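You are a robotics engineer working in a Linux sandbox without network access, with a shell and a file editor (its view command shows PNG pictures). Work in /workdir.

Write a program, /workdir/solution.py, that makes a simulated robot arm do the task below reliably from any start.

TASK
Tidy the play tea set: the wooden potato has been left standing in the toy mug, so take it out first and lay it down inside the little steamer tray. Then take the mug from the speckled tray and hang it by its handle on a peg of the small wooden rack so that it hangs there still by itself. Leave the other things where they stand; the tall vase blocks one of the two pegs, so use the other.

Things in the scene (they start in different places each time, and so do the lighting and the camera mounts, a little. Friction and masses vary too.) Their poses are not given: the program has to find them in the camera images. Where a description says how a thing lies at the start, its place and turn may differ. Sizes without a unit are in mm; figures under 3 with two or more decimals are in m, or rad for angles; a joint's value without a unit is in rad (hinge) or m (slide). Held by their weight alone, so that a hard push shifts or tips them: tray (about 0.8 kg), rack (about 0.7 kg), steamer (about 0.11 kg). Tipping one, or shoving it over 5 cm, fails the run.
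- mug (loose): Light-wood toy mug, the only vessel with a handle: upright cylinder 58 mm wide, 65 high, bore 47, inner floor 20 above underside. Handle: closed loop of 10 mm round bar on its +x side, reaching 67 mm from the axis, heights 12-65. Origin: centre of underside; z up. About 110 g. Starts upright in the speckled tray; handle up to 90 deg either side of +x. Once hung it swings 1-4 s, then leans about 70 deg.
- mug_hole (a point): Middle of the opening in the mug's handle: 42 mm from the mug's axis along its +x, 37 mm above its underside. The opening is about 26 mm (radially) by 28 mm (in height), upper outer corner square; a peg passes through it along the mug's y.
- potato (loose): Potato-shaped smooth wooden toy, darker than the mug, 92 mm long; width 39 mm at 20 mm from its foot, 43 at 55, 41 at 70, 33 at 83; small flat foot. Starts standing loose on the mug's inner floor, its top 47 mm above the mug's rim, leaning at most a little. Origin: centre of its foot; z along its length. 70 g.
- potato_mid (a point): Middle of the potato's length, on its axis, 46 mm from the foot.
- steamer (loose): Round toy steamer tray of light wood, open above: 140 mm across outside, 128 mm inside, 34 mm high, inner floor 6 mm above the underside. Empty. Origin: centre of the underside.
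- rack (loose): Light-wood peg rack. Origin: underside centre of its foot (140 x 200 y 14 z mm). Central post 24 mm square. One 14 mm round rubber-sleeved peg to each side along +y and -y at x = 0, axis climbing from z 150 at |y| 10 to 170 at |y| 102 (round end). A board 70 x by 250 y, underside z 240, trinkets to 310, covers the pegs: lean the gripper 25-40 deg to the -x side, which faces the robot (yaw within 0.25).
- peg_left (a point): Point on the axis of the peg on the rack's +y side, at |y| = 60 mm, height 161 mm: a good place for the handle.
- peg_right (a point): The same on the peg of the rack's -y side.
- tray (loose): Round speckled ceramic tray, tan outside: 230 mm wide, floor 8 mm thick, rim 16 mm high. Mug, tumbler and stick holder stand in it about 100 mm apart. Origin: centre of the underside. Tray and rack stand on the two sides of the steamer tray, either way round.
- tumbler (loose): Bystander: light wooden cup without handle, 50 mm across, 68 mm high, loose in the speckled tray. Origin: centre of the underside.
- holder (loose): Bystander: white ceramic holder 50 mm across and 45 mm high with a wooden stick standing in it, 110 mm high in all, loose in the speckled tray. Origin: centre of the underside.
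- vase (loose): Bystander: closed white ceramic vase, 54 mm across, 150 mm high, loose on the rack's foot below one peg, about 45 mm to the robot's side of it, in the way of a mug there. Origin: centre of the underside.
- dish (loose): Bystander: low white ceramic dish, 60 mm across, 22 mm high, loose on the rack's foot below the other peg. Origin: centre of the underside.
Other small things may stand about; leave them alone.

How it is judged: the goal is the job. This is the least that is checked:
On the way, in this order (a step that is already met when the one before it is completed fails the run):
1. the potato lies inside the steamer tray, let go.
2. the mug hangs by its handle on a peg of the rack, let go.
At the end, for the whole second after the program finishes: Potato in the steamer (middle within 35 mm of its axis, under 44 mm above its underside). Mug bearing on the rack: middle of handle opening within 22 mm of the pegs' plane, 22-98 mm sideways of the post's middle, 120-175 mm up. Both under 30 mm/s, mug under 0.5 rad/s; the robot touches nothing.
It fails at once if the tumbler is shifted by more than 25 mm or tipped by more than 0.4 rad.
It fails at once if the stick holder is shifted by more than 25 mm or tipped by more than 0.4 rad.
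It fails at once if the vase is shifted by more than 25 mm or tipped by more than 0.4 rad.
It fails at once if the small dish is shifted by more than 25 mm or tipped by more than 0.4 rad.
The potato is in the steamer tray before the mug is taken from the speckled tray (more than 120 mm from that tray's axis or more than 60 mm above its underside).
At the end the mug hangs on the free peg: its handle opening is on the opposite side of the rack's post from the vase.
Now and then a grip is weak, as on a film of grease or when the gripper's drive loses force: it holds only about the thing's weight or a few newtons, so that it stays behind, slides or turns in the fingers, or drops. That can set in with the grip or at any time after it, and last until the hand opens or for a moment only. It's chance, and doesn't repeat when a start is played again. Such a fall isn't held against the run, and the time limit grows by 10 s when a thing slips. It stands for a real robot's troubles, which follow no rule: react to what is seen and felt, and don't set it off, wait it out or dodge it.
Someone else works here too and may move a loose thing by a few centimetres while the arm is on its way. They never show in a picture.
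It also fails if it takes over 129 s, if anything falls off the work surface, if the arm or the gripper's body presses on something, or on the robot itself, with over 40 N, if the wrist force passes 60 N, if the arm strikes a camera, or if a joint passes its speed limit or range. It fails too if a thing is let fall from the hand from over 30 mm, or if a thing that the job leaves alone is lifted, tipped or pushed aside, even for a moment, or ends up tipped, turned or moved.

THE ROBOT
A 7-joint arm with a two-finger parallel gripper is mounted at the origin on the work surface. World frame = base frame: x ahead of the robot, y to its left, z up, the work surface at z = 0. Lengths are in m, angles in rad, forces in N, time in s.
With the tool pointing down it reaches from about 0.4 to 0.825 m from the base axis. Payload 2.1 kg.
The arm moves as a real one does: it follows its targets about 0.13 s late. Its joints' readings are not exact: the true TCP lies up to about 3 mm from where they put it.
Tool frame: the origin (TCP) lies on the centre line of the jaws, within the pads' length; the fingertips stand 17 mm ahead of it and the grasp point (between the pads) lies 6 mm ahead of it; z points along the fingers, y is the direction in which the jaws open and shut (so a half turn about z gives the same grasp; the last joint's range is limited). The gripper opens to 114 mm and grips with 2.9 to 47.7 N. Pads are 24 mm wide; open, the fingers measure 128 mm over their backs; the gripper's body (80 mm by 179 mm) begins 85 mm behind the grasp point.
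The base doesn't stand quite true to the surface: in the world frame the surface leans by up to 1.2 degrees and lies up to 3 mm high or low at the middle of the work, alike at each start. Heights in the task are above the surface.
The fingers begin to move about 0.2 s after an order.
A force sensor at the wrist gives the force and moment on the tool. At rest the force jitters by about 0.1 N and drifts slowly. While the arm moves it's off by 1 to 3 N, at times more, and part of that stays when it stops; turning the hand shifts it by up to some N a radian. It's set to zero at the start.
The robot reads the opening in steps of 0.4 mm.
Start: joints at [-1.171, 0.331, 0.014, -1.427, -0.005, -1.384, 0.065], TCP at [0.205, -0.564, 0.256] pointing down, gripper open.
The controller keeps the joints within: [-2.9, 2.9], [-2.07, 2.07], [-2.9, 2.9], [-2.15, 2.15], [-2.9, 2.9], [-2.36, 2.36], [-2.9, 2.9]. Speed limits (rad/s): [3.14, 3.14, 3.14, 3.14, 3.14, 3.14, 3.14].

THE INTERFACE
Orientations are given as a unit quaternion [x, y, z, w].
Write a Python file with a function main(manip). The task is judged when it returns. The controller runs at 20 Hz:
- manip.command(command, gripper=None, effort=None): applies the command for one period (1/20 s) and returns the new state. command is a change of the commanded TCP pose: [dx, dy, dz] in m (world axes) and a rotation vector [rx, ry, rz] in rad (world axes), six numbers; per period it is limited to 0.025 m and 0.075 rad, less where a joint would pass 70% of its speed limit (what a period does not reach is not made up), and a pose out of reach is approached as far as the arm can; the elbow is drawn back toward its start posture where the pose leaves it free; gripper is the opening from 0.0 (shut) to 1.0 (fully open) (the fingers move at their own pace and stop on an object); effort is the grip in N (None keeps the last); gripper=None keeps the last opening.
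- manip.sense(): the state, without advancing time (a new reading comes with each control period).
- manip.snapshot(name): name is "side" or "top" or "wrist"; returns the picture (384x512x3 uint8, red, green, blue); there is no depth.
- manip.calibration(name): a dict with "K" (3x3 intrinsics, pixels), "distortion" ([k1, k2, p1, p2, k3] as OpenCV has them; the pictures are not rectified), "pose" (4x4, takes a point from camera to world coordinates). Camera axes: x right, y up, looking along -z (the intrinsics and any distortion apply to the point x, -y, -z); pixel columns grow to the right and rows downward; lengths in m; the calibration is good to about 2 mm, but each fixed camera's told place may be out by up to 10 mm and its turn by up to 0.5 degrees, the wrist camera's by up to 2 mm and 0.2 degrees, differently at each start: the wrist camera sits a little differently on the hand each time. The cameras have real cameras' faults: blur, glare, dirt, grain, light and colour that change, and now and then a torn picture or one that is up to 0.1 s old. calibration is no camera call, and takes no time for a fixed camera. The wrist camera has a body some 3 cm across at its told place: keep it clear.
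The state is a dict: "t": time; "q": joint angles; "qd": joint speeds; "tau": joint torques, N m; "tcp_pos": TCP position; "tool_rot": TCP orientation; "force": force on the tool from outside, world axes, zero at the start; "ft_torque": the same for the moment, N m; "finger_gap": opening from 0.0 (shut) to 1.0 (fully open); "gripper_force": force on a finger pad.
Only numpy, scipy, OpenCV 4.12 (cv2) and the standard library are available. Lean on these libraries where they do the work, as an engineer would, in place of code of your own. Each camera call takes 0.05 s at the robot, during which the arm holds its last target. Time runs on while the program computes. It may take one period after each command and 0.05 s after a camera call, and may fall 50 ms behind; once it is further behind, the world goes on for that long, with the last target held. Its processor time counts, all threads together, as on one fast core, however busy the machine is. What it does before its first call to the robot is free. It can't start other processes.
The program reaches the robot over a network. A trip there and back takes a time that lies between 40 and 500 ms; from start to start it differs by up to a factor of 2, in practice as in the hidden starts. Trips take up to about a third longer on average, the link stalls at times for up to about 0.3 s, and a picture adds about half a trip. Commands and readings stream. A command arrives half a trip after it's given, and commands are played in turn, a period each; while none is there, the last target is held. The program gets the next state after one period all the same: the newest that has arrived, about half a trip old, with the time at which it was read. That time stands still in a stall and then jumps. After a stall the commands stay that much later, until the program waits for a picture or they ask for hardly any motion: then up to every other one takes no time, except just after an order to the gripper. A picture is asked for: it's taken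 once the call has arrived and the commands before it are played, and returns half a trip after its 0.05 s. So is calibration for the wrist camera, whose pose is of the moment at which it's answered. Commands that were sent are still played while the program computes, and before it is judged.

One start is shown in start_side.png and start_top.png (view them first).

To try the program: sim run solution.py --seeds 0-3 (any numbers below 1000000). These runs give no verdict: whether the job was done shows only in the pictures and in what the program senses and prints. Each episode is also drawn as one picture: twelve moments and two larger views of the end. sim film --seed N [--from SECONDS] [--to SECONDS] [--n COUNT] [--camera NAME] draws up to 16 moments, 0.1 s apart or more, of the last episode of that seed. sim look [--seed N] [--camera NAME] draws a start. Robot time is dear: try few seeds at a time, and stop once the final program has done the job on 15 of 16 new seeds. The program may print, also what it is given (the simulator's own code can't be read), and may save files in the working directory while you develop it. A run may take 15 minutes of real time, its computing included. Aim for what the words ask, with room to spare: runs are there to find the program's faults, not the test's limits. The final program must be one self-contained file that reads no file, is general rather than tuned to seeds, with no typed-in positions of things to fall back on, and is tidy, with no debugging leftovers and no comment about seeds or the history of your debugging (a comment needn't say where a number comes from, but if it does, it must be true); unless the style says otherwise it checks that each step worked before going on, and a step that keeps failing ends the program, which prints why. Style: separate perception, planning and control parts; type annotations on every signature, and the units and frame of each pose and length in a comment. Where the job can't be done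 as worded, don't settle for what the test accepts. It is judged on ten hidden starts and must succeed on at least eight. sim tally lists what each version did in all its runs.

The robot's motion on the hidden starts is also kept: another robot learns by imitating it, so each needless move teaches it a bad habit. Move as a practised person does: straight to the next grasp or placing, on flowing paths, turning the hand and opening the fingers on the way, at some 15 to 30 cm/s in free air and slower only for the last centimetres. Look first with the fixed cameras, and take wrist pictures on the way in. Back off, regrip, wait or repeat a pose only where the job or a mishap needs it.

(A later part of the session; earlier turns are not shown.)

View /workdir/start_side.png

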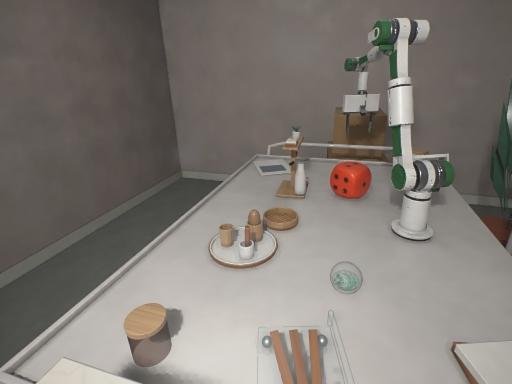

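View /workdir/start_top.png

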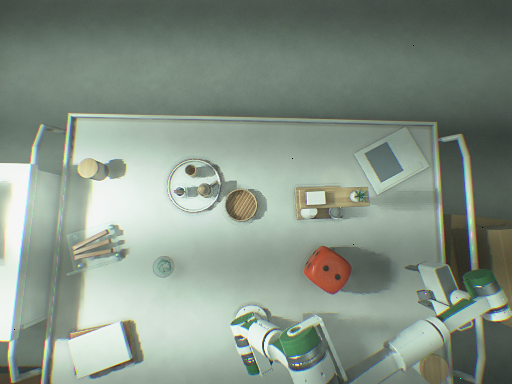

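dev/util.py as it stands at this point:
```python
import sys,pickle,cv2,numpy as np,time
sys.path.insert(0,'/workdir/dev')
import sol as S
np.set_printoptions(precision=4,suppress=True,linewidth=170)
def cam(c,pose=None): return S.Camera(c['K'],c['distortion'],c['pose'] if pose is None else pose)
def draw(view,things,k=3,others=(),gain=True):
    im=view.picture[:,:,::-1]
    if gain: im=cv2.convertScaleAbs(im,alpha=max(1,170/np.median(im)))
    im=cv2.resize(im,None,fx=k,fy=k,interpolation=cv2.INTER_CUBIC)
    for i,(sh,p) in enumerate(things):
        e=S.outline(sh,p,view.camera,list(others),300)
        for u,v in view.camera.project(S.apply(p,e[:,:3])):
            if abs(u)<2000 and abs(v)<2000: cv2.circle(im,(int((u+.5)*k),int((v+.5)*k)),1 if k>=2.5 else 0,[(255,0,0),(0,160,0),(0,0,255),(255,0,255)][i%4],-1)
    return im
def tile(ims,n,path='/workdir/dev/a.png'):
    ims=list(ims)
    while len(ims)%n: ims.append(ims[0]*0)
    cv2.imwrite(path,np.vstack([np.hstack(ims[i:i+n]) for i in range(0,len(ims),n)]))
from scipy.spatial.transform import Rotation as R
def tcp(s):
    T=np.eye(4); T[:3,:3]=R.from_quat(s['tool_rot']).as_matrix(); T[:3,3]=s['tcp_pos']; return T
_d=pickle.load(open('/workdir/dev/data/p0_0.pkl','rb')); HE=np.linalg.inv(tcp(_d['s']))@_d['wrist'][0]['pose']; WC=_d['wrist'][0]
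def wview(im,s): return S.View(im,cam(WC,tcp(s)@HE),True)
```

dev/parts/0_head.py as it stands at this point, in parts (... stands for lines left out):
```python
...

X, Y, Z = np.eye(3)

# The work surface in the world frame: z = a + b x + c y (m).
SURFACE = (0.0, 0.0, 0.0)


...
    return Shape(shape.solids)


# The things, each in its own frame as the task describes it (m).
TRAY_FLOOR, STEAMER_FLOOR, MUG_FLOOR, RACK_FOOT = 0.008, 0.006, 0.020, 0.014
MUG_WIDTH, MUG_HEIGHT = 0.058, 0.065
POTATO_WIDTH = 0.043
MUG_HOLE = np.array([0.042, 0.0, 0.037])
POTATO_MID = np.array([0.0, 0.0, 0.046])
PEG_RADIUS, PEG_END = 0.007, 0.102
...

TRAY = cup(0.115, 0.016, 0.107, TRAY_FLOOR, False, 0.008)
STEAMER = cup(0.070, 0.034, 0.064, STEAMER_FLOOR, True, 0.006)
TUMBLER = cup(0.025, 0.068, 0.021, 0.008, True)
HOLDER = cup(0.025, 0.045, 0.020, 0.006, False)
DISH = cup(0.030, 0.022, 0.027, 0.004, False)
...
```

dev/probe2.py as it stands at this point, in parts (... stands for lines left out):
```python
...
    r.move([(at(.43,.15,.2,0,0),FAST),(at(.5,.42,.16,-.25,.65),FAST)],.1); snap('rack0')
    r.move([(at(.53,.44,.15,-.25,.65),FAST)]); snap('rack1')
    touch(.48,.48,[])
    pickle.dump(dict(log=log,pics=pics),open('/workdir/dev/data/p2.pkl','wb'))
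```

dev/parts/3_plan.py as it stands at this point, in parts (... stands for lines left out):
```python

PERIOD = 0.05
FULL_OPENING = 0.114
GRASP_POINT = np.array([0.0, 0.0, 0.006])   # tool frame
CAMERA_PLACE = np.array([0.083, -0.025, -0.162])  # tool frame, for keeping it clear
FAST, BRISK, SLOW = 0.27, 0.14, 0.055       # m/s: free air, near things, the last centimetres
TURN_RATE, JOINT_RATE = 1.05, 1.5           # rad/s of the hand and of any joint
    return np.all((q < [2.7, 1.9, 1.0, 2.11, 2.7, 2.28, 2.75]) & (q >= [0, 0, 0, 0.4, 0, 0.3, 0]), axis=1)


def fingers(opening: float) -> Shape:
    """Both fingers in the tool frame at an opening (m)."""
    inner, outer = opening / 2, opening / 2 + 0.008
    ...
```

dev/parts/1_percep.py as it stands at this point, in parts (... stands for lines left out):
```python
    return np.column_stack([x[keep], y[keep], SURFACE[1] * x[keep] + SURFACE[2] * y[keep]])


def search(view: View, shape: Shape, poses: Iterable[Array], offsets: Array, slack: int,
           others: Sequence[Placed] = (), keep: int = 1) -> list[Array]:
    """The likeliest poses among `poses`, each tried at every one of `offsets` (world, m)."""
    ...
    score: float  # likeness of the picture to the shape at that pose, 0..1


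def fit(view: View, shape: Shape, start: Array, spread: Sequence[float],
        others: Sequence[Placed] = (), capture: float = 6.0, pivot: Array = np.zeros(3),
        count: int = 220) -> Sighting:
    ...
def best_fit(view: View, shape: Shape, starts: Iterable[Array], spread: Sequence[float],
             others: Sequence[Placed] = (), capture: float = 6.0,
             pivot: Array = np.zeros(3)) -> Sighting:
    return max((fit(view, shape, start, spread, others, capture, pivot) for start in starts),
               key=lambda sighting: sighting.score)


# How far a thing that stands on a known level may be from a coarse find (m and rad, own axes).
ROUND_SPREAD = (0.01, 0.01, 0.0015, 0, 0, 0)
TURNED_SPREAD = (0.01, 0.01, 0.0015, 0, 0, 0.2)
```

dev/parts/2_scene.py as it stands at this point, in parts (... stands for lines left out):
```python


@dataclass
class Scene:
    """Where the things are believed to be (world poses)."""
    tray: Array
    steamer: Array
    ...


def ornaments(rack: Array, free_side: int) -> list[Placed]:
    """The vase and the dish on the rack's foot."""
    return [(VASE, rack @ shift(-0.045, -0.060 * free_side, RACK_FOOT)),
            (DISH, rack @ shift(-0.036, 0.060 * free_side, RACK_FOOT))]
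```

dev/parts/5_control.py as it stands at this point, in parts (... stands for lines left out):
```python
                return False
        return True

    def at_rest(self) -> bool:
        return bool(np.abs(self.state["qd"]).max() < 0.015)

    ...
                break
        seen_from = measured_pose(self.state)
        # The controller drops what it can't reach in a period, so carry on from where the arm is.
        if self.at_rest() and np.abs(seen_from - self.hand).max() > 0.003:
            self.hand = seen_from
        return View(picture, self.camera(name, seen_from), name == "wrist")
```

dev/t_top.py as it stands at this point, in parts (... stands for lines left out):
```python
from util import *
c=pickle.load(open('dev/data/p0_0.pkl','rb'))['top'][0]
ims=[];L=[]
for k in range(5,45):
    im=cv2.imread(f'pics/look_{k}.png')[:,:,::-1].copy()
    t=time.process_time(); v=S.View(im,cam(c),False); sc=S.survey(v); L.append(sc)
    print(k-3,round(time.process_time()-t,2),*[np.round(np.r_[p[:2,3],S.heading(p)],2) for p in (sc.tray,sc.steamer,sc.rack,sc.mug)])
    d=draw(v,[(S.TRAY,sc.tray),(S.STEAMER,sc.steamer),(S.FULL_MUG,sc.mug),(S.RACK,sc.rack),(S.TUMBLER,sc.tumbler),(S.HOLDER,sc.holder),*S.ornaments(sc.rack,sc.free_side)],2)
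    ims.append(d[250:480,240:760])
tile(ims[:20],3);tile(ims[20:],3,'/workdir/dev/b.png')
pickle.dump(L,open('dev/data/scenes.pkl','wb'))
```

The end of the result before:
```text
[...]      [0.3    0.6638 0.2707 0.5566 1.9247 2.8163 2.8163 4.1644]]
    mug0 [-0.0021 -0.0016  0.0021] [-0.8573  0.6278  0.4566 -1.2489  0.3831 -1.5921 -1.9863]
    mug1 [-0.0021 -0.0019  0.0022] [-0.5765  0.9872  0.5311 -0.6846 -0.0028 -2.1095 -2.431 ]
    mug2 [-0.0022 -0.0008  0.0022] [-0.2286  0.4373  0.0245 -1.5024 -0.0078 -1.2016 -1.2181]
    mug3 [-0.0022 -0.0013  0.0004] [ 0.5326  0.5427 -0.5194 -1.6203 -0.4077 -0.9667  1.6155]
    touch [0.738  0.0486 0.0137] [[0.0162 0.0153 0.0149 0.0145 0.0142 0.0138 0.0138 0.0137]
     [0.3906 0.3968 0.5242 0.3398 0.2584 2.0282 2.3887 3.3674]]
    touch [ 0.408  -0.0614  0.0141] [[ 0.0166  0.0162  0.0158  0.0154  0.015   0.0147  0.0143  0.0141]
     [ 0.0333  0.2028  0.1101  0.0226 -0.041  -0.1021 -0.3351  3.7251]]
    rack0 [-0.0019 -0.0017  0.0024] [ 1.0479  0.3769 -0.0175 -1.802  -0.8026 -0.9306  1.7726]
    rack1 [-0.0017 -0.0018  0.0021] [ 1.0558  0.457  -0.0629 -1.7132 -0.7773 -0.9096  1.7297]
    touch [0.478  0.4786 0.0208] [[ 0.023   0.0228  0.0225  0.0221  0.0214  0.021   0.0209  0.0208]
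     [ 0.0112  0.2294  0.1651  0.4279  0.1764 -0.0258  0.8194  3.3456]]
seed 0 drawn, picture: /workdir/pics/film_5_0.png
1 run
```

```bash
cd /workdir; python3 - <<'E'
s=open('dev/parts/0_head.py').read()
s=s.replace('''# The work surface in the world frame: z = a + b x + c y (m).
SURFACE = (0.0, 0.0, 0.0)''','''# The work surface in the world frame, z = a + b x + c y (m). It is the same at each start,
# and was measured by touching it with the fingertips at four places.
SURFACE = (0.0001, -0.0050, 0.0132)''')
open('dev/parts/0_head.py','w').write(s)
E
sh dev/build.sh; cat > dev/t5.py <<'E'
from util import *
d=pickle.load(open('dev/data/p2.pkl','rb')); L=d['log']
im=np.full((900,1600,3),255,np.uint8)
def plot(y,y0,k,col):
    cv2.polylines(im,[np.c_[np.arange(len(y))*1600/len(y),y0-k*np.asarray(y)].astype(np.int32)],False,col)
F=np.array([l[0]['force'] for l in L]);P=np.array([l[0]['tcp_pos'] for l in L]);C=np.array([l[1][:3,3] for l in L])
for j,c in enumerate([(0,0,255),(0,150,0),(255,0,0)]):
    plot(np.clip(F[:,j],-5,6),200,30,c); plot(np.clip((P-C)[:,j]*1000,-6,6),520,20,c); plot(np.diff(C[:,j])*20,790,300,c)
for y in (110,200,290,520,480,560): cv2.line(im,(0,y),(1600,y),(200,200,200))
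ims=[]
for tag,pic,s in d['pics']:
    v=wview(pic,s); print(tag,np.abs(s['qd']).max())
    if tag[0]=='m': sh=S.FULL_MUG; p=S.standing(.605,-.166,.008,1.02); oth=[(S.fingers(.1),tcp(s))]
    else: sh=S.RACK; p=S.standing(.582,.304,0,-.24); oth=[(S.fingers(.1),tcp(s)),*S.ornaments(p,1)]
    f=S.best_fit(v,sh,S.search(v,sh,[p],S.grid(.012,.012,.002),2,oth),(.01,.01,.01,0,0,.2),oth)
    print(f.pose[:3,3],f.pose[2,3]-S.surface_height(*f.pose[:2,3]),S.heading(f.pose),f.score)
    if tag[0]=='m':
        o=draw(v,[(sh,f.pose)],3,oth); u,w=(v.camera.project(S.apply(f.pose,np.array([.015,0,.05])))*3).astype(int); o=cv2.copyMakeBorder(o,300,300,300,300,0); ims.append(cv2.resize(o[w:w+600,u+34:u+567],(533,600)))
    else: ims.append(cv2.resize(draw(v,[(sh,f.pose)],3,oth)[:900,650:1450],(533,600),interpolation=cv2.INTER_AREA))
tile(ims,3); cv2.imwrite('dev/b.png',im)
E
python3 dev/t5.py
```

View /workdir/dev/a.png

View /workdir/dev/b.png

```text
mug0 0.0059949487315844145
[ 0.6065 -0.1647 -0.0061] -0.0010403721172608932 1.0166483332138303 0.5800273984548883
mug1 0.006641424996199019
[ 0.6062 -0.1657 -0.0043] 0.0008011350470957376 1.0156414819401371 0.6072115030258883
mug2 0.017304386468519183
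[ 0.6039 -0.1694 -0.0007] 0.004439586289019794 1.0196568596181819 0.6220779057271247
mug3 0.01432716183252291
[ 0.6062 -0.1639 -0.003 ] 0.0020865159462951964 1.0245117246283761 0.6310832432338169
rack0 0.006801734507100895
[ 0.581   0.3028 -0.0009] -0.002055835030282562 -0.22973582284333527 0.6665468005784615
rack1 0.005883935129937744
[ 0.5797  0.3049 -0.0001] -0.0013118538909743624 -0.240633574949936 0.6459661471768745
```

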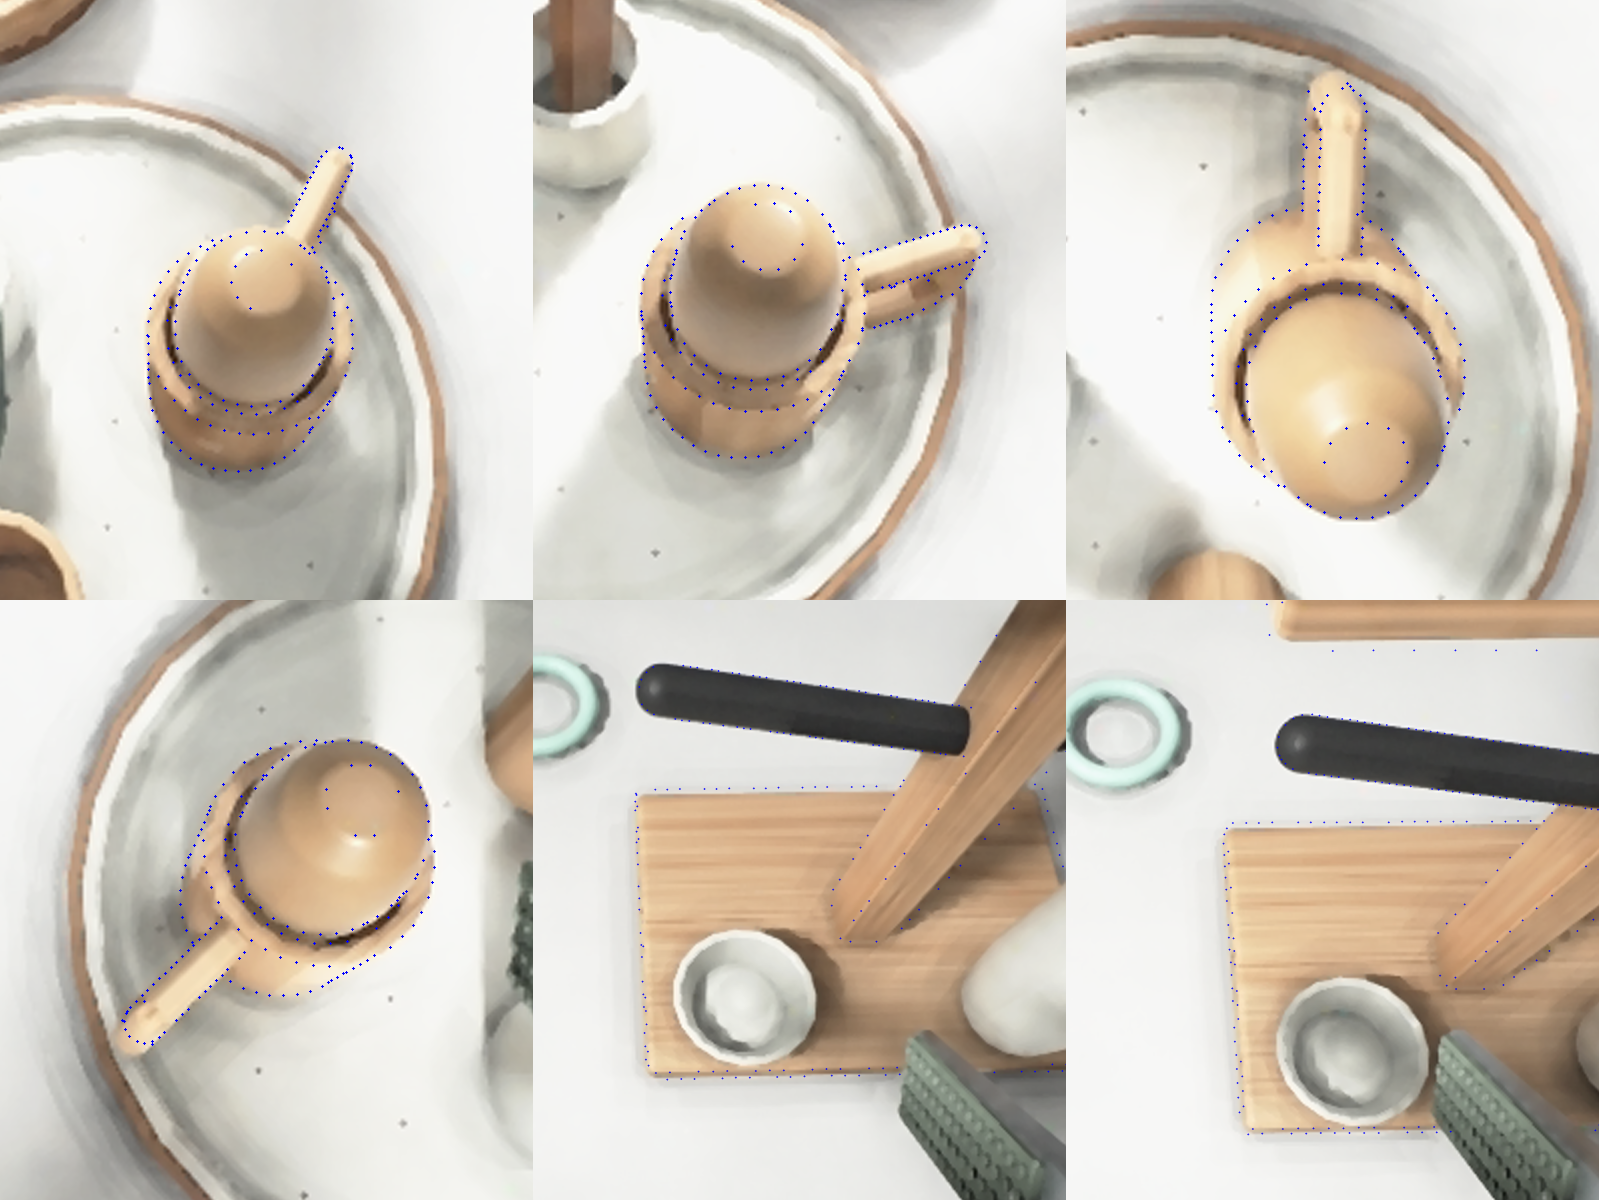

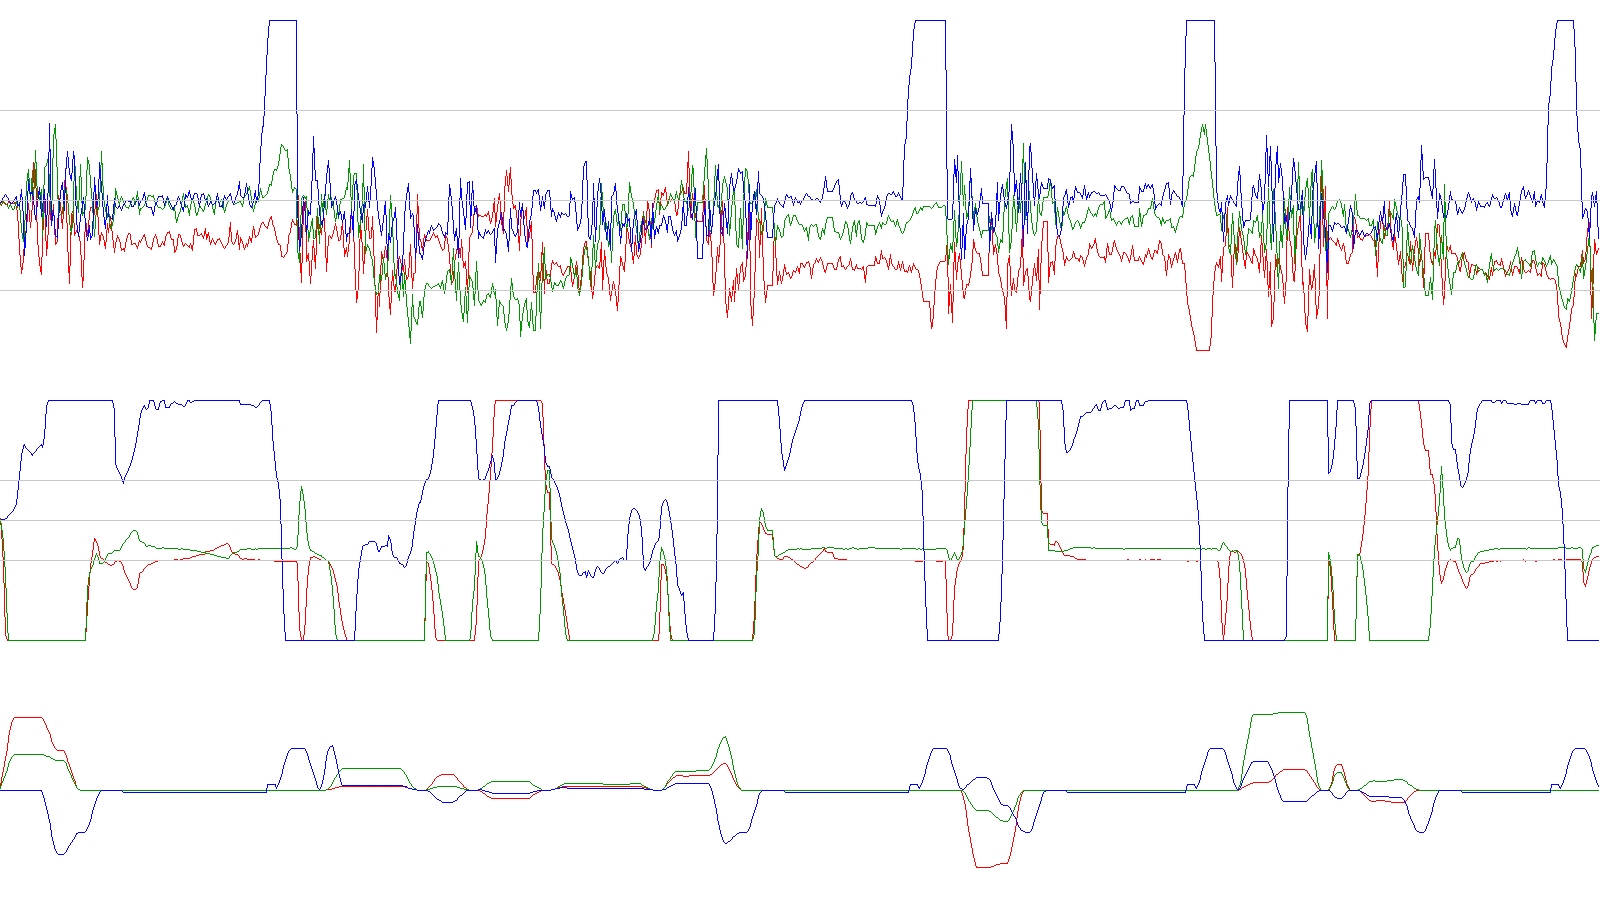

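```bash
cd /workdir; cat > dev/ed.py <<'E'
def sub(f,a,b):
    f='/workdir/dev/parts/'+f if '/' not in f else f
    s=open(f).read(); assert s.count(a)==1,(f,a,s.count(a)); open(f,'w').write(s.replace(a,b))
def cut(f,a,b,new):
    f='/workdir/dev/parts/'+f
    s=open(f).read(); i=s.index(a); j=len(s) if b is None else s.index(b,i); open(f,'w').write(s[:i]+new+s[j:])
H,P,SC,PL,PJ,C,J='0_head.py','1_percep.py','2_scene.py','3_plan.py','4_planjob.py','5_control.py','6_job.py'
E
cd dev; python3 - <<'E'
from ed import *
cut(H,'def bulk(','# The things, each','''def padded(things: Iterable[Placed], pad: float) -> list[Placed]:
    """The things grown by `pad` (m) all round."""
    return [(Shape([lambda p, shape=shape: shape.distance(p) - pad]), pose) for shape, pose in things]


def fingers(opening: float) -> Shape:
    """Both fingers in the tool frame at an opening (m)."""
    inner, outer = opening / 2, opening / 2 + 0.008
    return (box((-0.012, inner, -0.079), (0.012, outer, 0.017), False, 0.012)
            + box((-0.012, -outer, -0.079), (0.012, -inner, 0.017), False, 0.012))


''')
cut(PL,'def fingers(','def ball','')
sub(PL,'GRASP_POINT = np.array([0.0, 0.0, 0.006])   # tool frame\n','')
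sub(H,'MUG_HOLE =','GRASP_POINT = np.array([0.0, 0.0, 0.006])  # tool frame\nMUG_HOLE =')
cut(H,'TUMBLER = cup',None,'''TUMBLER = cup(0.025, 0.068, 0.0215, 0.008, True)
HOLDER = cup(0.025, 0.045, 0.020, 0.006, False)
STICK = lathe([(0.015, 0.045), (0.032, 0.110)], False)  # the room that a leaning stick may take
DISH = cup(0.030, 0.022, 0.027, 0.004, False)
VASE = lathe([(0.022, 0), (0.027, 0.02), (0.027, 0.09), (0.014, 0.13), (0.016, 0.15)], False)
POTATO = lathe([(0.008, 0), (0.0145, 0.006), (0.0195, 0.020), (0.0213, 0.038), (0.0215, 0.055),
                (0.0205, 0.070), (0.0165, 0.083), (0.012, 0.0895), (0.008, 0.092)], True)
HANDLE = sum((bar(a, b, 0.005, True) for a, b in zip(HANDLE_LINE, HANDLE_LINE[1:])), Shape())
MUG_BODY = cup(0.0285, MUG_HEIGHT, 0.0235, MUG_FLOOR, True)
FULL_MUG_BODY = MUG_BODY + lathe([(0.0212, MUG_HEIGHT), (0.0215, 0.075), (0.0205, 0.090),
                                  (0.0165, 0.103), (0.009, 0.112)], True)  # with the potato in it
MUG = MUG_BODY + HANDLE
PEGS = sum((bar(peg_point(side, 0.010), peg_point(side, PEG_END), PEG_RADIUS, False)
            for side in (-1, 1)), Shape())
RACK_FRAME = (box((-0.069, -0.099, 0), (0.069, 0.099, RACK_FOOT), True)
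              + box((-0.012, -0.012, RACK_FOOT), (0.012, 0.012, 0.240), True, 0.010)
              + box((-0.0345, -0.1245, 0.240), (0.0345, 0.1245, 0.252), True))
RACK = RACK_FRAME + PEGS
TRINKETS = box((-0.028, -0.120, 0.252), (0.028, 0.120, 0.310), False)  # the room that they take
''')
cut(P,'def search(','@dataclass\nclass Sighting','''def search(view: View, shape: Shape, poses: Sequence[Array], offsets: Array, slack: int,
           others: Sequence[Placed] = (), keep: int = 1) -> list[Array]:
    """The likeliest poses among `poses`, each tried at every one of `offsets` (world, m)."""
    if not len(offsets):
        return []
    # A thing's outline changes with the line of sight, so it is worked out anew for each tile.
    tile = 0.2 * np.linalg.norm(view.camera.pose[:3, 3] - poses[0][:3, 3])
    tiles = np.round(offsets / tile) @ [1, 100, 10000]
    found = []
    for number in np.unique(tiles):
        group = offsets[tiles == number]
        middle = group.mean(axis=0)
        for pose in poses:
            scores = likeness(view, shape, shift(*middle) @ pose, group - middle, slack, others)
            best = int(np.argmax(scores))
            found.append((scores[best], shift(*group[best]) @ pose))
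    return [pose for _, pose in sorted(found, key=lambda item: -item[0])[:keep]]


''')
sub(P,'''    return max((fit(view, shape, start, spread, others, capture, pivot) for start in starts),
               key=lambda sighting: sighting.score)''','''    return best_of(fit(view, shape, start, spread, others, capture, pivot) for start in starts)''')
sub(P,'def fit(view','''def best_of(sightings: Iterable[Sighting]) -> Sighting:
    return max(sightings, key=lambda sighting: sighting.score, default=Sighting(np.eye(4), 0.0))


def fit(view''')
sub(P,'ROUND_SPREAD = (0.01, 0.01, 0.0015, 0, 0, 0)\nTURNED_SPREAD = (0.01, 0.01, 0.0015, 0, 0, 0.2)','ROUND_SPREAD = (0.01, 0.01, 0.0005, 0, 0, 0)\nTURNED_SPREAD = (0.01, 0.01, 0.0005, 0, 0, 0.2)')
sub(C,"if self.at_rest() and np.abs(seen_from - self.hand).max() > 0.003:","if name == \"wrist\" and self.at_rest():")
sub(C,"< 0.015)","< 0.025)")
sub(C,'''    def at_rest(self)''','''    def set_fingers(self, opening: float, effort: float | None = None) -> float:
        """Order an opening (m) and wait until the fingers stand still; returns the opening then."""
        before = self.opening
        self.step(self.hand, opening, effort)
        readings = {}
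        for _ in range(40):
            self.step(self.hand)
            readings[self.state["t"]] = self.opening
            recent = list(readings.values())[-3:]
            if abs(self.opening - before) > 0.002 and len(recent) == 3 and np.ptp(recent) < 0.0009:
                break
        return self.opening

    def holds(self, width: float) -> Guard:
        """A guard that trips when the fingers close on less than the thing's `width` (m)."""
        return lambda state: state["finger_gap"] * FULL_OPENING < 0.7 * width

    def feels(self, limit: float) -> Guard:
        """A guard that trips when the force on the hand changes by `limit` (N) for some readings."""
        base, readings = self.state["force"].copy(), {}

        def guard(state: State) -> bool:
            readings[state["t"]] = state["force"] - base
            recent = list(readings.values())[-3:]
            return len(recent) == 3 and bool(np.linalg.norm(np.median(recent, axis=0)) > limit)

        return guard

    def at_rest(self)''')
E
cat > parts/2_scene.py <<'E'


WORK_CENTRE, WORK_REACH = (0.58, 0.0), (0.28, 0.55)  # world x, y (m): the part of the table in reach
LYING = shift(0, 0, POTATO_WIDTH / 2) @ turn(np.pi / 2 * Y) @ shift(*-POTATO_MID)  # potato on its side


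@dataclass
class Scene:
    """Where the things are believed to be (world poses)."""
    tray: Array
    steamer: Array
    rack: Array
    mug: Array
    potato: Array
    tumbler: Array
    holder: Array
    free_side: int  # side of the rack (+1 or -1 along its y) whose peg the vase leaves free

    def things(self, *without: str) -> list[Placed]:
        """The things as shapes in the world, but for those named."""
        named = {"tray": [(TRAY, self.tray)], "steamer": [(STEAMER, self.steamer)],
                 "rack": [(RACK_FRAME + TRINKETS, self.rack), *ornaments(self.rack, self.free_side)],
                 "pegs": [(PEGS, self.rack)], "mug": [(MUG, self.mug)], "potato": [(POTATO, self.potato)],
                 "tumbler": [(TUMBLER, self.tumbler)], "holder": [(HOLDER + STICK, self.holder)]}
        return [thing for name, things in named.items() if name not in without for thing in things]

    def floor(self, points: Array) -> Array:
        """World z (m) of whatever a thing would rest on below world points (n, 3)."""
        def within(pose: Array, radius: float) -> Array:
            return np.linalg.norm(points[:, :2] - pose[:2, 3], axis=1) < radius

        on_foot = np.all(np.abs(apply(inverse(self.rack), points)[:, :2]) < [0.07, 0.10], axis=1)
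        return surface_height(points[:, 0], points[:, 1]) + np.select(
            [within(self.tray, 0.11), within(self.steamer, 0.064), on_foot],
            [TRAY_FLOOR, STEAMER_FLOOR, RACK_FOOT])

    def places_round(self, centre: Array, radius: float, step: float) -> Array:
        """Offsets (world, m) from a point to the resting places round it."""
        offsets = grid(radius, radius, step)
        offsets[:, 2] = self.floor(centre + offsets) - centre[2]
        return offsets

    def potato_in_mug(self) -> bool:
        foot = apply(inverse(self.mug), self.potato[:3, 3])
        return bool(np.linalg.norm(foot - MUG_FLOOR * Z) < 0.02 and self.potato[2, 2] > 0.9)

    def potato_lies_in_steamer(self) -> bool:
        middle = apply(inverse(self.steamer) @ self.potato, POTATO_MID)
        return bool(np.hypot(middle[0], middle[1]) < 0.034 and middle[2] < 0.038)


def ornaments(rack: Array, free_side: int) -> list[Placed]:
    """The vase and the dish on the rack's foot."""
    return [(VASE, rack @ shift(-0.043, -0.060 * free_side, RACK_FOOT)),
            (DISH, rack @ shift(-0.040, 0.060 * free_side, RACK_FOOT))]


def on_wood(view: View, point: Array, offsets: Array) -> Array:
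    """Those offsets (world, m) that put a world point on wood colour in the picture."""
    pixels = view.camera.project(point + offsets)
    return offsets[view.contains(pixels) & (view.wood[view.index(pixels)] > 0.2)]


def turns_of(pose: Array, angles: Iterable[float]) -> list[Array]:
    return [pose @ turn(angle * Z) for angle in angles]


def vase_evidence(view: View, rack: Array, slack: int, others: Sequence[Placed] = ()) -> float:
    """How much better the picture fits a free peg on the rack's +y side than on its -y side."""
    def support(side: int) -> float:
        return sum(float(likeness(view, shape, pose, grid(0.006, 0.006, 0.002), slack,
                                  [(RACK, rack), *others]).max())
                   for shape, pose in ornaments(rack, side))

    return support(1) - support(-1)


def survey(top: View) -> tuple[Scene, float]:
    """Find everything in the top picture; also returns the lowest score of the main things."""
    centre, everywhere = standing(*WORK_CENTRE), grid(*WORK_REACH, 0.006)
    found = {}
    for name, shape, places in (("tray", TRAY, everywhere),
                                ("steamer", STEAMER, on_wood(top, centre[:3, 3], everywhere))):
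        found[name] = best_fit(top, shape, search(top, shape, [centre], places, 1), ROUND_SPREAD, capture=2)

    tray, steamer = found["tray"].pose, found["steamer"].pose
    across = standing(WORK_CENTRE[0], steamer[1, 3] + 0.28 * np.sign(steamer[1, 3] - tray[1, 3]))
    places = on_wood(top, apply(across, 0.25 * Z), grid(WORK_REACH[0], 0.22, 0.007))
    starts = search(top, RACK_FRAME, turns_of(across, np.arange(-0.27, 0.28, 0.09)), places, 1, keep=2)
    found["rack"] = best_fit(top, RACK, starts, TURNED_SPREAD, capture=2)

    floor, places = tray @ shift(0, 0, TRAY_FLOOR), grid(0.085, 0.085, 0.003)
    starts = search(top, FULL_MUG_BODY + HANDLE, turns_of(floor, np.arange(-1.8, 1.81, 0.18)),
                    on_wood(top, apply(floor, 0.1 * Z), places), 0, keep=2)
    found["mug"] = best_fit(top, FULL_MUG_BODY + HANDLE, starts, TURNED_SPREAD, capture=1.5)
    lowest = min(sighting.score for sighting in found.values())

    taken = found["mug"].pose
    for name, shape in (("tumbler", TUMBLER), ("holder", HOLDER)):
        places = places[np.abs(np.linalg.norm(floor[:3, 3] + places - taken[:3, 3], axis=1) - 0.1) < 0.03]
        found[name] = best_fit(top, shape, search(top, shape, [floor], places, 0), ROUND_SPREAD, capture=1.5)
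        taken = found[name].pose
    return Scene(potato=found["mug"].pose @ shift(0, 0, MUG_FLOOR),
                 free_side=1 if vase_evidence(top, found["rack"].pose, 0) > 0 else -1,
                 **{name: sighting.pose for name, sighting in found.items()}), lowest


def find_round(view: View, shape: Shape, near: Array, radius: float, others: Sequence[Placed]) -> Sighting:
    """Find an upright round thing within `radius` (m) of a pose, in a wrist picture."""
    starts = search(view, shape, [near], grid(radius, radius, 0.003), 3, others, keep=2)
    return best_fit(view, shape, starts, ROUND_SPREAD, others, capture=4)


def find_mug(view: View, scene: Scene, body: Shape, radius: float, others: Sequence[Placed]) -> Sighting:
    """Find the upright mug within `radius` (m) of where it was: first its body, then its handle."""
    near = standing(*scene.mug[:2, 3], yaw=heading(scene.mug))
    places = on_wood(view, apply(near, 0.05 * Z), scene.places_round(near[:3, 3], radius, 0.003))
    sightings = []
    for start in search(view, body, [near], places, 3, others, keep=3):
        upright = fit(view, body, start, ROUND_SPREAD, others, capture=4).pose
        for angles in (np.arange(-0.3, 0.31, 0.1), np.arange(-np.pi, np.pi, 0.1)):
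            hiding = [(body, upright), *others]
            turned = search(view, HANDLE, turns_of(upright, angles), np.zeros((1, 3)), 3, hiding)[0]
            whole = fit(view, body + HANDLE, turned, TURNED_SPREAD, others, capture=3)
            handle = likeness(view, HANDLE, whole.pose, np.zeros((1, 3)), 2, hiding)[0]
            sightings.append(Sighting(whole.pose, min(whole.score, handle + 0.1)))
            if sightings[-1].score > SURE:
                return sightings[-1]
    return best_of(sightings)


def find_potato_in_mug(view: View, mug: Array, others: Sequence[Placed]) -> Sighting:
    """The potato stands on the mug's floor, but may lean."""
    return fit(view, POTATO, mug @ shift(0, 0, MUG_FLOOR), (0.001, 0.001, 0.0005, 0.03, 0.03, 0),
               [(MUG, mug), *others], capture=4)


def find_in_hand(view: View, shape: Shape, hand: Array, held: Array, opening: float) -> Sighting:
    """Find a held thing, expected at `held` (tool frame); the pose found is in the tool frame.

    Between flat pads a thing can only slide along tool x and z, and turn about the jaws' axis.
    """
    others = [(fingers(opening), hand)]
    own_axes = held[:3, :3].T
    pivot = apply(inverse(held), GRASP_POINT)
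    start = hand @ held
    # Give the shape's y axis to the jaws, so that the spreads below are along the pads.
    assert abs(own_axes[1, 1]) > 0.9
    as_gripped = fit(view, shape, start, (0.002, 0.002, 0.001, 0.01, 0.03, 0.05), others, 8, pivot)
    if as_gripped.score < SURE:
        slides = grid(0.03, 0.03, 0.003)[:, [0, 2, 1]] * [1, 0, 1] @ hand[:3, :3].T
        turned = [start @ shift(*pivot) @ turn(angle * Y) @ shift(*-pivot)
                  for angle in np.arange(-1.8, 1.81, 0.15)]
        starts = search(view, shape, turned, slides, 5, others, keep=4)
        slipped = best_fit(view, shape, starts, (0.006, 0.002, 0.006, 0.01, 0.15, 0.05), others, 8, pivot)
        if slipped.score > as_gripped.score + 0.08:
            as_gripped = slipped
    return Sighting(inverse(hand) @ as_gripped.pose, as_gripped.score)


def find_rack(view: View, scene: Scene, others: Sequence[Placed]) -> Sighting:
    """Find the rack near where it was, in a wrist picture; the score also needs the pegs to show."""
    sightings = []
    for radius, angles in ((0.025, (0.0,)), (0.06, (-0.12, -0.06, 0.0, 0.06, 0.12))):
        hiding = [*others, *ornaments(scene.rack, scene.free_side)]
        starts = search(view, RACK, turns_of(scene.rack, angles), grid(radius, radius, 0.0025), 4,
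                        hiding, keep=2)
        whole = best_fit(view, RACK, starts, (0.01, 0.01, 0.001, 0.002, 0.002, 0.05), hiding)
        pegs = likeness(view, PEGS, whole.pose, np.zeros((1, 3)), 2, [(RACK_FRAME, whole.pose), *hiding])[0]
        sightings.append(Sighting(whole.pose, min(whole.score + 0.1, pegs)))
        if sightings[-1].score > SURE:
            break
    return best_of(sightings)
E
python3 - <<'E'
from ed import *
sub(P,'@dataclass\nclass Sighting','SURE, FAINT = 0.5, 0.3  # scores above which a find is trusted, and below which it is refused\n\n\n@dataclass\nclass Sighting')
E
cat > parts/4_planjob.py <<'E'


POTATO_OPENING, MUG_OPENING = 0.075, 0.084  # m, between the pads on the way in
POTATO_GRIP_POINT = np.array([0.0, 0.0, 0.070])  # potato frame: on the part above the mug's rim
MUG_GRIP_POINT = np.array([-0.003, 0.0, 0.047])  # mug frame
STAND_OFF = 0.085                 # m back along the fingers, where the wrist picture is taken
LAY_GAP, LAY_STAND_OFF = 0.002, 0.055  # m: left under the potato; height of the picture before
PEG_ENTRY, PEG_SEAT = 0.135, 0.062     # m from the post: the handle before the peg's tip, and hung
TIGHT = 0.004                     # m: clearance wanted from what is being worked on


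def degrees(*angles: float) -> Array:
    return np.radians(angles)


def yaws_round(point: Array, reach: float = 2.0) -> Array:
    """Hand yaws (rad) to either side of the direction from the robot's base to a world point."""
    return np.arctan2(point[1], point[0]) + np.arange(-reach, reach + 0.01, 0.2)


def as_gripped(grasp: Array, thing: Array, round_thing: bool) -> Array:
    """Pose in the tool frame of a thing once the jaws have centred it and squared it up."""
    held = inverse(grasp) @ thing
    axis = unit(held[:3, 2] * [1, 0, 1])
    across = np.cross(-Y, axis) if round_thing else unit(held[:3, 0] - (held[:3, 0] @ axis) * axis)
    held[:3, :3] = np.column_stack([across, np.cross(axis, across), axis])
    held[1, 3] = 0.0
    return held


def lay_pose(scene: Scene, held: Array, yaw: float, lean: float) -> tuple[Array, float]:
    """Hand pose that has the held potato just above the steamer's floor, and its tilt (rad) then."""
    hand = attitude(yaw, lean)
    axis = (hand @ held)[:3, 2]
    tilt = float(np.arcsin(min(abs(axis[2]), 1.0)))
    # A potato that is let go tilted topples about its low end, so that end is set off centre.
    toward_low_end = -np.sign(axis[2]) * unit(axis * [1, 1, 0])
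    middle = scene.steamer[:3, 3] + toward_low_end * 0.034 * (1 - np.cos(tilt))
    hand = putting(hand, apply(held, POTATO_MID), middle)
    lowest = apply(hand @ held, POTATO.skin[:, 0, :3])[:, 2].min()
    return raised(hand, scene.steamer[2, 3] + STEAMER_FLOOR + LAY_GAP - lowest), tilt


def plan_lay(scene: Scene, start: Array, held: Array) -> Array:
    """The hand pose that lays the held potato in the steamer, as flat as the arm allows."""
    room = Room([(STEAMER, scene.steamer), *padded(scene.things("steamer", "potato"), 0.022)],
                POTATO_OPENING)
    yaws = np.r_[yaws_round(scene.steamer[:3, 3], 1.4), row_of(start)[3]]
    options = []
    for lean in np.radians(np.arange(-50, 41, 5)):
        level, tilt = lay_pose(scene, held, 0.0, lean)
        about = shift(*scene.steamer[:3, 3])
        options += [(tilt, about @ turn(yaw * Z) @ inverse(about) @ level) for yaw in yaws]
    flattest = sorted(options, key=lambda option: option[0])[:200]
    ranked = sorted(flattest, key=lambda option: 6 * option[0] + travel_time(start, option[1]))
    return first_clear(((lay, room.gap([lay, raised(lay, LAY_STAND_OFF), raised(lay, 0.07, 0.03)]))
                        for _, lay in ranked), TIGHT, -0.01, "no room to lay the potato in the steamer")


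def plan_potato_grasp(scene: Scene, start: Array) -> Array:
    """A grasp on the potato. A standing one is taken at 45 deg, so that a quarter turn lays it flat."""
    axis = scene.potato[:3, 2]
    if abs(axis[2]) > 0.7:
        point = apply(scene.potato, POTATO_MID + np.sign(axis[2]) * (POTATO_GRIP_POINT - POTATO_MID))
        yaws = np.r_[yaws_round(point), row_of(start)[3]]
        grasps = [putting(attitude(yaw, np.pi / 4), GRASP_POINT - 0.002 * Z, point) for yaw in yaws]
    else:
        point, along = apply(scene.potato, POTATO_MID + 0.004 * Z), np.arctan2(axis[1], axis[0])
        grasps = [putting(attitude(wrap(along + half + skew), lean), GRASP_POINT, point)
                  for half in (0, np.pi) for skew in (0, -0.25, 0.25) for lean in degrees(0, -20, 20)]
    near = [(MUG, scene.mug), (STEAMER, scene.steamer), (TRAY, scene.tray)]
    room = Room([*near, *padded(scene.things("mug", "potato", "steamer", "tray"), 0.012)], POTATO_OPENING)
    onward = float(np.arctan2(scene.steamer[1, 3], scene.steamer[0, 3]))

    def effort(grasp: Array) -> float:
        return travel_time(start, raised(grasp, 0, STAND_OFF)) + 0.4 * abs(row_of(grasp)[3] - onward)

    return first_clear(((grasp, room.gap([grasp, raised(grasp, 0, 0.04), raised(grasp, 0, STAND_OFF),
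                                          raised(grasp, 0.08)]))
                        for grasp in sorted(grasps, key=effort)), TIGHT, -0.008,
                       "no room to grasp the potato")


def plan_mug_grasp(scene: Scene) -> tuple[Array, float]:
    """A grasp from above across the mug's body, camera over the handle, and the opening (m) for it."""
    point = apply(scene.mug, MUG_GRIP_POINT)
    things = padded(scene.things("mug"), 0.004)

    def candidates() -> Iterable[tuple[tuple[Array, float], float]]:
        for lean, opening in itertools.product(degrees(0, 10, -10, 20, -20), (MUG_OPENING, 0.072)):
            grasp = putting(attitude(heading(scene.mug), lean), GRASP_POINT, point)
            yield (grasp, opening), Room(things, opening).gap(between(grasp, raised(grasp, 0, STAND_OFF), 4))

    return first_clear(candidates(), TIGHT, -0.003, "no room to grasp the mug")


@dataclass
class Hanging:
    """Hand poses that thread the handle on the free peg."""
    entry: Array    # the handle's opening just off the peg's tip
    through: Array  # the opening centred on the peg, at its seat
    seated: Array   # lowered until the handle all but rests on the peg
    away: Array     # drawn back, with the fingers clear of the hanging mug


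def plan_hanging(scene: Scene, held: Array) -> Hanging:
    """Thread the held mug on the free peg. The more the hand leans, the less the mug will swing."""
    side, hole = scene.free_side, apply(held, MUG_HOLE)
    things = [(PEGS, scene.rack), *padded(scene.things("pegs", "mug"), 0.005)]
    loaded, opened = Room(things, MUG_WIDTH, (MUG, held)), Room(things, MUG_OPENING)
    peg = apply(scene.rack, np.array([peg_point(side, r) for r in np.linspace(0.03, 0.10, 36)]))

    def candidates() -> Iterable[tuple[Hanging, float]]:
        # Rolling the hand toward the post, square to the peg, eases the reach on the near side.
        for lean, roll in itertools.product(degrees(40, 36, 32, 28, 25), degrees(0, 12, 22)):
            hand = attitude(heading(scene.rack), lean, side * roll)
            entry, through = (putting(hand, hole, apply(scene.rack, peg_point(side, reach)))
                              for reach in (PEG_ENTRY, PEG_SEAT))
            drops = [drop for drop in np.arange(0, 0.008, 0.001) if
                     MUG.distance(apply(inverse(raised(through, -drop) @ held), peg)).min() > PEG_RADIUS + 0.0035]
            seated = raised(through, -max(drops, default=0.0))
            away = raised(seated, 0, 0.075)
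            gap = min(loaded.gap(between(entry, through, 4)), opened.gap(between(seated, away, 4)))
            yield Hanging(entry, through, seated, away), gap

    return first_clear(candidates(), 0.003, -0.002, "the free peg is out of the arm's reach")


def plan_rack_view(scene: Scene, held: Array, entry: Array, camera_at: Callable[[Array], Camera]) -> Array:
    """A hand pose on the way to `entry` from which the wrist camera sees the free peg."""
    room = Room(scene.things("mug"), MUG_WIDTH, (MUG, held))
    peg = apply(scene.rack, np.array([peg_point(scene.free_side, r) for r in np.linspace(0.05, 0.11, 5)]))
    board = padded([(RACK_FRAME + TRINKETS, scene.rack)], 0.005)
    offsets = itertools.product((-0.035, -0.05, -0.07, -0.09), (0.0, 0.03, 0.06), (0.0, 0.03, 0.06),
                                degrees(0, 6, 12), degrees(0, 10))

    def candidates() -> Iterable[tuple[Array, float]]:
        for back, out, up, less_lean, roll in sorted(offsets, key=lambda o: np.linalg.norm(o * np.array([1, 1, 1, 0.2, 0.2]))):
            row = row_of(entry)
            row[:3] += scene.rack[:3, :3] @ [back, scene.free_side * out, up]
            row[4:] += scene.free_side * roll, less_lean
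            hand = poses_of(row[None])[0]
            camera = camera_at(hand)
            u, v = camera.project(peg).T
            if (reachable(hand[None])[0] and v.min() > 25 and 25 < u.min() and u.max() < 487
                    and in_sight(peg, camera.pose[:3, 3], [*board, (MUG, hand @ held)]).mean() > 0.7):
                yield hand, room.gap([hand])

    return first_clear(candidates(), 0.03, 0.02, "no pose in reach shows the free peg")
E
cat > parts/6_job.py <<'E'


# ======================================================================================
# The job
# ======================================================================================

POTATO_GRIP, MUG_GRIP = 20.0, 25.0  # N


class Job:
    def __init__(self, robot: Robot) -> None:
        self.robot = robot
        self.scene, score = survey(robot.look("top"))

    def in_front(self) -> list[Placed]:
        return [(fingers(self.robot.opening), self.robot.hand)]

    def run(self) -> None:
        robot, scene = self.robot, self.scene
        grasp = plan_potato_grasp(scene, robot.hand)
        robot.move(Room(scene.things(), POTATO_OPENING).route(robot.hand, raised(grasp, 0, STAND_OFF)), POTATO_OPENING)
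        view = robot.look()
        scene.mug = find_mug(view, scene, FULL_MUG_BODY, 0.06, self.in_front()).pose
        scene.potato = find_potato_in_mug(view, scene.mug, self.in_front()).pose
        grasp = plan_potato_grasp(scene, robot.hand)
        robot.move([(raised(grasp, 0, 0.035), BRISK), (grasp, SLOW)])
        print('width', robot.set_fingers(0.0, POTATO_GRIP))
        held = as_gripped(grasp, scene.potato, True)
        lifted = raised(grasp, 0.085)
        lay = plan_lay(scene, lifted, held)
        room = Room(scene.things("potato"), POTATO_WIDTH, (POTATO, held))
        robot.move([(raised(grasp, 0.05), BRISK), (lifted, FAST), *room.route(lifted, raised(lay, LAY_STAND_OFF))], guard=robot.holds(POTATO_WIDTH))
        view = robot.look()
        seen = find_in_hand(view, POTATO, robot.hand, held, robot.opening)
        scene.steamer = find_round(view, STEAMER, scene.steamer, 0.06, [*self.in_front(), (POTATO, robot.hand @ held)]).pose
        lay = plan_lay(scene, robot.hand, held)
        robot.move([(raised(lay, 0.025), BRISK), (lay, SLOW)])
        robot.set_fingers(POTATO_OPENING)
        scene.potato = lay @ held
        view = robot.look()
        fit(view, POTATO, scene.potato, (.005, .005, .005, .1, .1, 0), self.in_front())
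        grasp, opening = plan_mug_grasp(scene)
        clear = raised(lay, 0.04, 0.02)
        robot.move([(clear, BRISK), *Room(scene.things(), opening).route(clear, raised(grasp, 0, STAND_OFF))], opening)
        view = robot.look()
        scene.mug = find_mug(view, scene, MUG_BODY, 0.06, self.in_front()).pose
        grasp, opening = plan_mug_grasp(scene)
        robot.move([(raised(grasp, 0, 0.035), BRISK), (grasp, SLOW)], opening)
        print('width', robot.set_fingers(0.0, MUG_GRIP))
        held = as_gripped(grasp, scene.mug, False)
        hanging = plan_hanging(scene, held)
        outlook = plan_rack_view(scene, held, hanging.entry, lambda hand: robot.camera("wrist", hand))
        lifted = raised(grasp, 0.09)
        room = Room(scene.things("mug"), MUG_WIDTH, (MUG, held))
        robot.move([(raised(grasp, 0.03), BRISK), (lifted, FAST), *room.route(lifted, outlook)], guard=robot.holds(MUG_WIDTH))
        view = robot.look()
        seen = find_in_hand(view, MUG, robot.hand, held, robot.opening)
        print('held', held[:3, 3], seen.pose[:3, 3], apply(held, MUG_HOLE), apply(seen.pose, MUG_HOLE))
        scene.rack = find_rack(view, scene, [*self.in_front(), (MUG, robot.hand @ seen.pose)]).pose
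        print('vase', scene.free_side, vase_evidence(view, scene.rack, 2, [*self.in_front(), (MUG, robot.hand @ seen.pose)]))
        hanging = plan_hanging(scene, seen.pose)
        print('hang', row_of(hanging.entry), row_of(hanging.through), row_of(hanging.seated), row_of(outlook))
        print(robot.move([(hanging.entry, BRISK), (hanging.through, SLOW), (hanging.seated, SLOW)], guard=robot.feels(4.0)))
        robot.set_fingers(MUG_OPENING)
        robot.move([(hanging.away, BRISK)])
        for _ in range(6):
            robot.look()


def main(manip: Any) -> None:
    try:
        Job(Robot(manip)).run()
    except JobFailed as failure:
        print(f"Stopped: {failure}")
E
cat > harness.py <<'E'

# ---- development harness ----
import pickle as _pk, time as _tm, os as _os, traceback as _tb
_main=main; _LOG=dict(states=[],pics=[],calls=[]); _M=[None]
class _Manip:
    def __init__(s,m): s.m=m
    def sense(s): return s.m.sense()
    def calibration(s,n):
        c=s.m.calibration(n); _LOG.setdefault('cal',{})[n]=c; return c
    def command(s,c,g=None,e=None):
        st=s.m.command(c,g,e); _LOG['states'].append((st,np.array(c),g)); return st
    def snapshot(s,n):
        im=s.m.snapshot(n); _LOG['pics'].append((n,im,s.m.sense())); return im
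_depth=[0]
def _wrap(name):
    f=globals()[name]
    def g(*a,**k):
        t=_tm.process_time(); _depth[0]+=1
        try: r=f(*a,**k)
        finally: _depth[0]-=1
        dt=_tm.process_time()-t
        if _depth[0]==0:
            now=_LOG['states'][-1][0]['t'] if _LOG['states'] else 0
            if isinstance(r,Sighting):
                sh=[n for n,v in globals().items() if isinstance(v,Shape) and any(v is x for x in a)]
                _LOG['calls'].append((name,sh,len(_LOG['pics'])-1,r.pose,r.score))
                print(f'  {now:5.1f} {name}{sh} pic{len(_LOG["pics"])-1} s={r.score:.2f} p={np.round(r.pose[:3,3]*1000,1)} h={heading(r.pose):.2f} z={np.round(r.pose[:3,2],2)} cpu={dt:.2f}')
            elif name=='survey':
                _LOG['scene']=dict(vars(r[0])); print('  survey',round(r[1],2),'side',r[0].free_side,*[f'{n}={np.round(getattr(r[0],n)[:2,3]*1000)}/{heading(getattr(r[0],n)):.2f}' for n in ('steamer','mug','rack')],f'cpu={dt:.2f}')
            elif dt>0.15: print(f'  {now:5.1f} {name} cpu={dt:.2f}')
        return r
    globals()[name]=g
for _n in [n for n in list(globals()) if n.startswith(('find_','plan_')) or n in('survey','fit')]: _wrap(_n)
def main(manip):
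    np.set_printoptions(precision=4,suppress=True,linewidth=170)
    try: _main(_Manip(manip))
    except Exception: _tb.print_exc(file=__import__('sys').stdout)
    tag='%05d'%(int(abs(_LOG['cal']['top']['pose'][:3,3].sum())*1e7)%100000)
    print('log',tag); _pk.dump(_LOG,open(f'/workdir/dev/data/r_{tag}.pkl','wb'))
E
cat > build.sh <<'E'
cd /workdir/dev; cat parts/*.py > sol.py; cat sol.py harness.py > run.py
E
sh build.sh; cd ..; cat > dev/t_top.py <<'E'
from util import *
c=pickle.load(open('dev/data/p0_0.pkl','rb'))['top'][0]
ims=[];L=[]
for k in range(5,45):
    im=cv2.imread(f'pics/look_{k}.png')[:,:,::-1].copy()
    t=time.process_time(); v=S.View(im,cam(c),False); sc,lo=S.survey(v); L.append(sc)
    print(k-3,round(time.process_time()-t,2),round(lo,2),round(S.vase_evidence(v,sc.rack,0),2),end=' | ')
    d=draw(v,[(S.TRAY,sc.tray),(S.STEAMER,sc.steamer),(S.FULL_MUG_BODY+S.HANDLE,sc.mug),(S.RACK,sc.rack),(S.TUMBLER,sc.tumbler),(S.HOLDER,sc.holder),S.ornaments(sc.rack,sc.free_side)[0]],2,gain=False)
    d=d[260:490,240:790].copy(); cv2.putText(d,str(k-3),(5,220),0,.6,(0,0,255),2); ims.append(d)
tile(ims[:21],3);tile(ims[21:],3,'/workdir/dev/b.png')
pickle.dump([vars(s) for s in L],open('dev/data/scenes.pkl','wb'))
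E
python3 dev/t_top.py
```

```text
2 1.07 0.38 0.08 | 3 1.19 0.52 -0.22 | 4 1.16 0.57 -0.08 | 5 0.91 0.46 0.35 | 6 0.95 0.4 -0.24 | 7 1.1 0.54 0.19 | 8 0.94 0.48 -0.24 | 9 0.89 0.32 -0.1 | 10 0.8 0.46 -0.17 | 11 0.84 0.3 0.2 | 12 0.95 0.54 0.29 | 13 0.94 0.26 0.19 | 14 1.01 0.48 -0.01 | 15 1.06 0.54 0.24 | 16 1.33 0.43 0.23 | 17 1.09 0.57 -0.25 | 18 0.99 0.48 0.21 | 19 1.31 0.52 -0.12 | 20 0.97 0.47 0.02 | 21 1.12 0.5 0.31 | 22 1.16 0.44 -0.18 | 23 0.79 0.51 0.25 | 24 0.82 0.51 0.25 | 25 1.02 0.38 0.2 | 26 0.72 0.54 0.43 | 27 0.82 0.5 0.08 | 28 0.79 0.54 0.21 | 29 0.78 0.52 0.39 | 30 0.92 0.55 -0.34 | 31 0.89 0.41 -0.21 | 32 0.86 0.43 0.21 | 33 0.85 0.52 -0.12 | 34 0.85 0.52 0.41 | 35 1.15 0.51 0.1 | 36 0.9 0.51 0.4 | 37 0.95 0.48 0.03 | 38 1.26 0.53 -0.24 | 39 0.94 0.35 0.03 | 40 1.05 0.52 -0.19 | 41 0.9 0.43 -0.23 |
```

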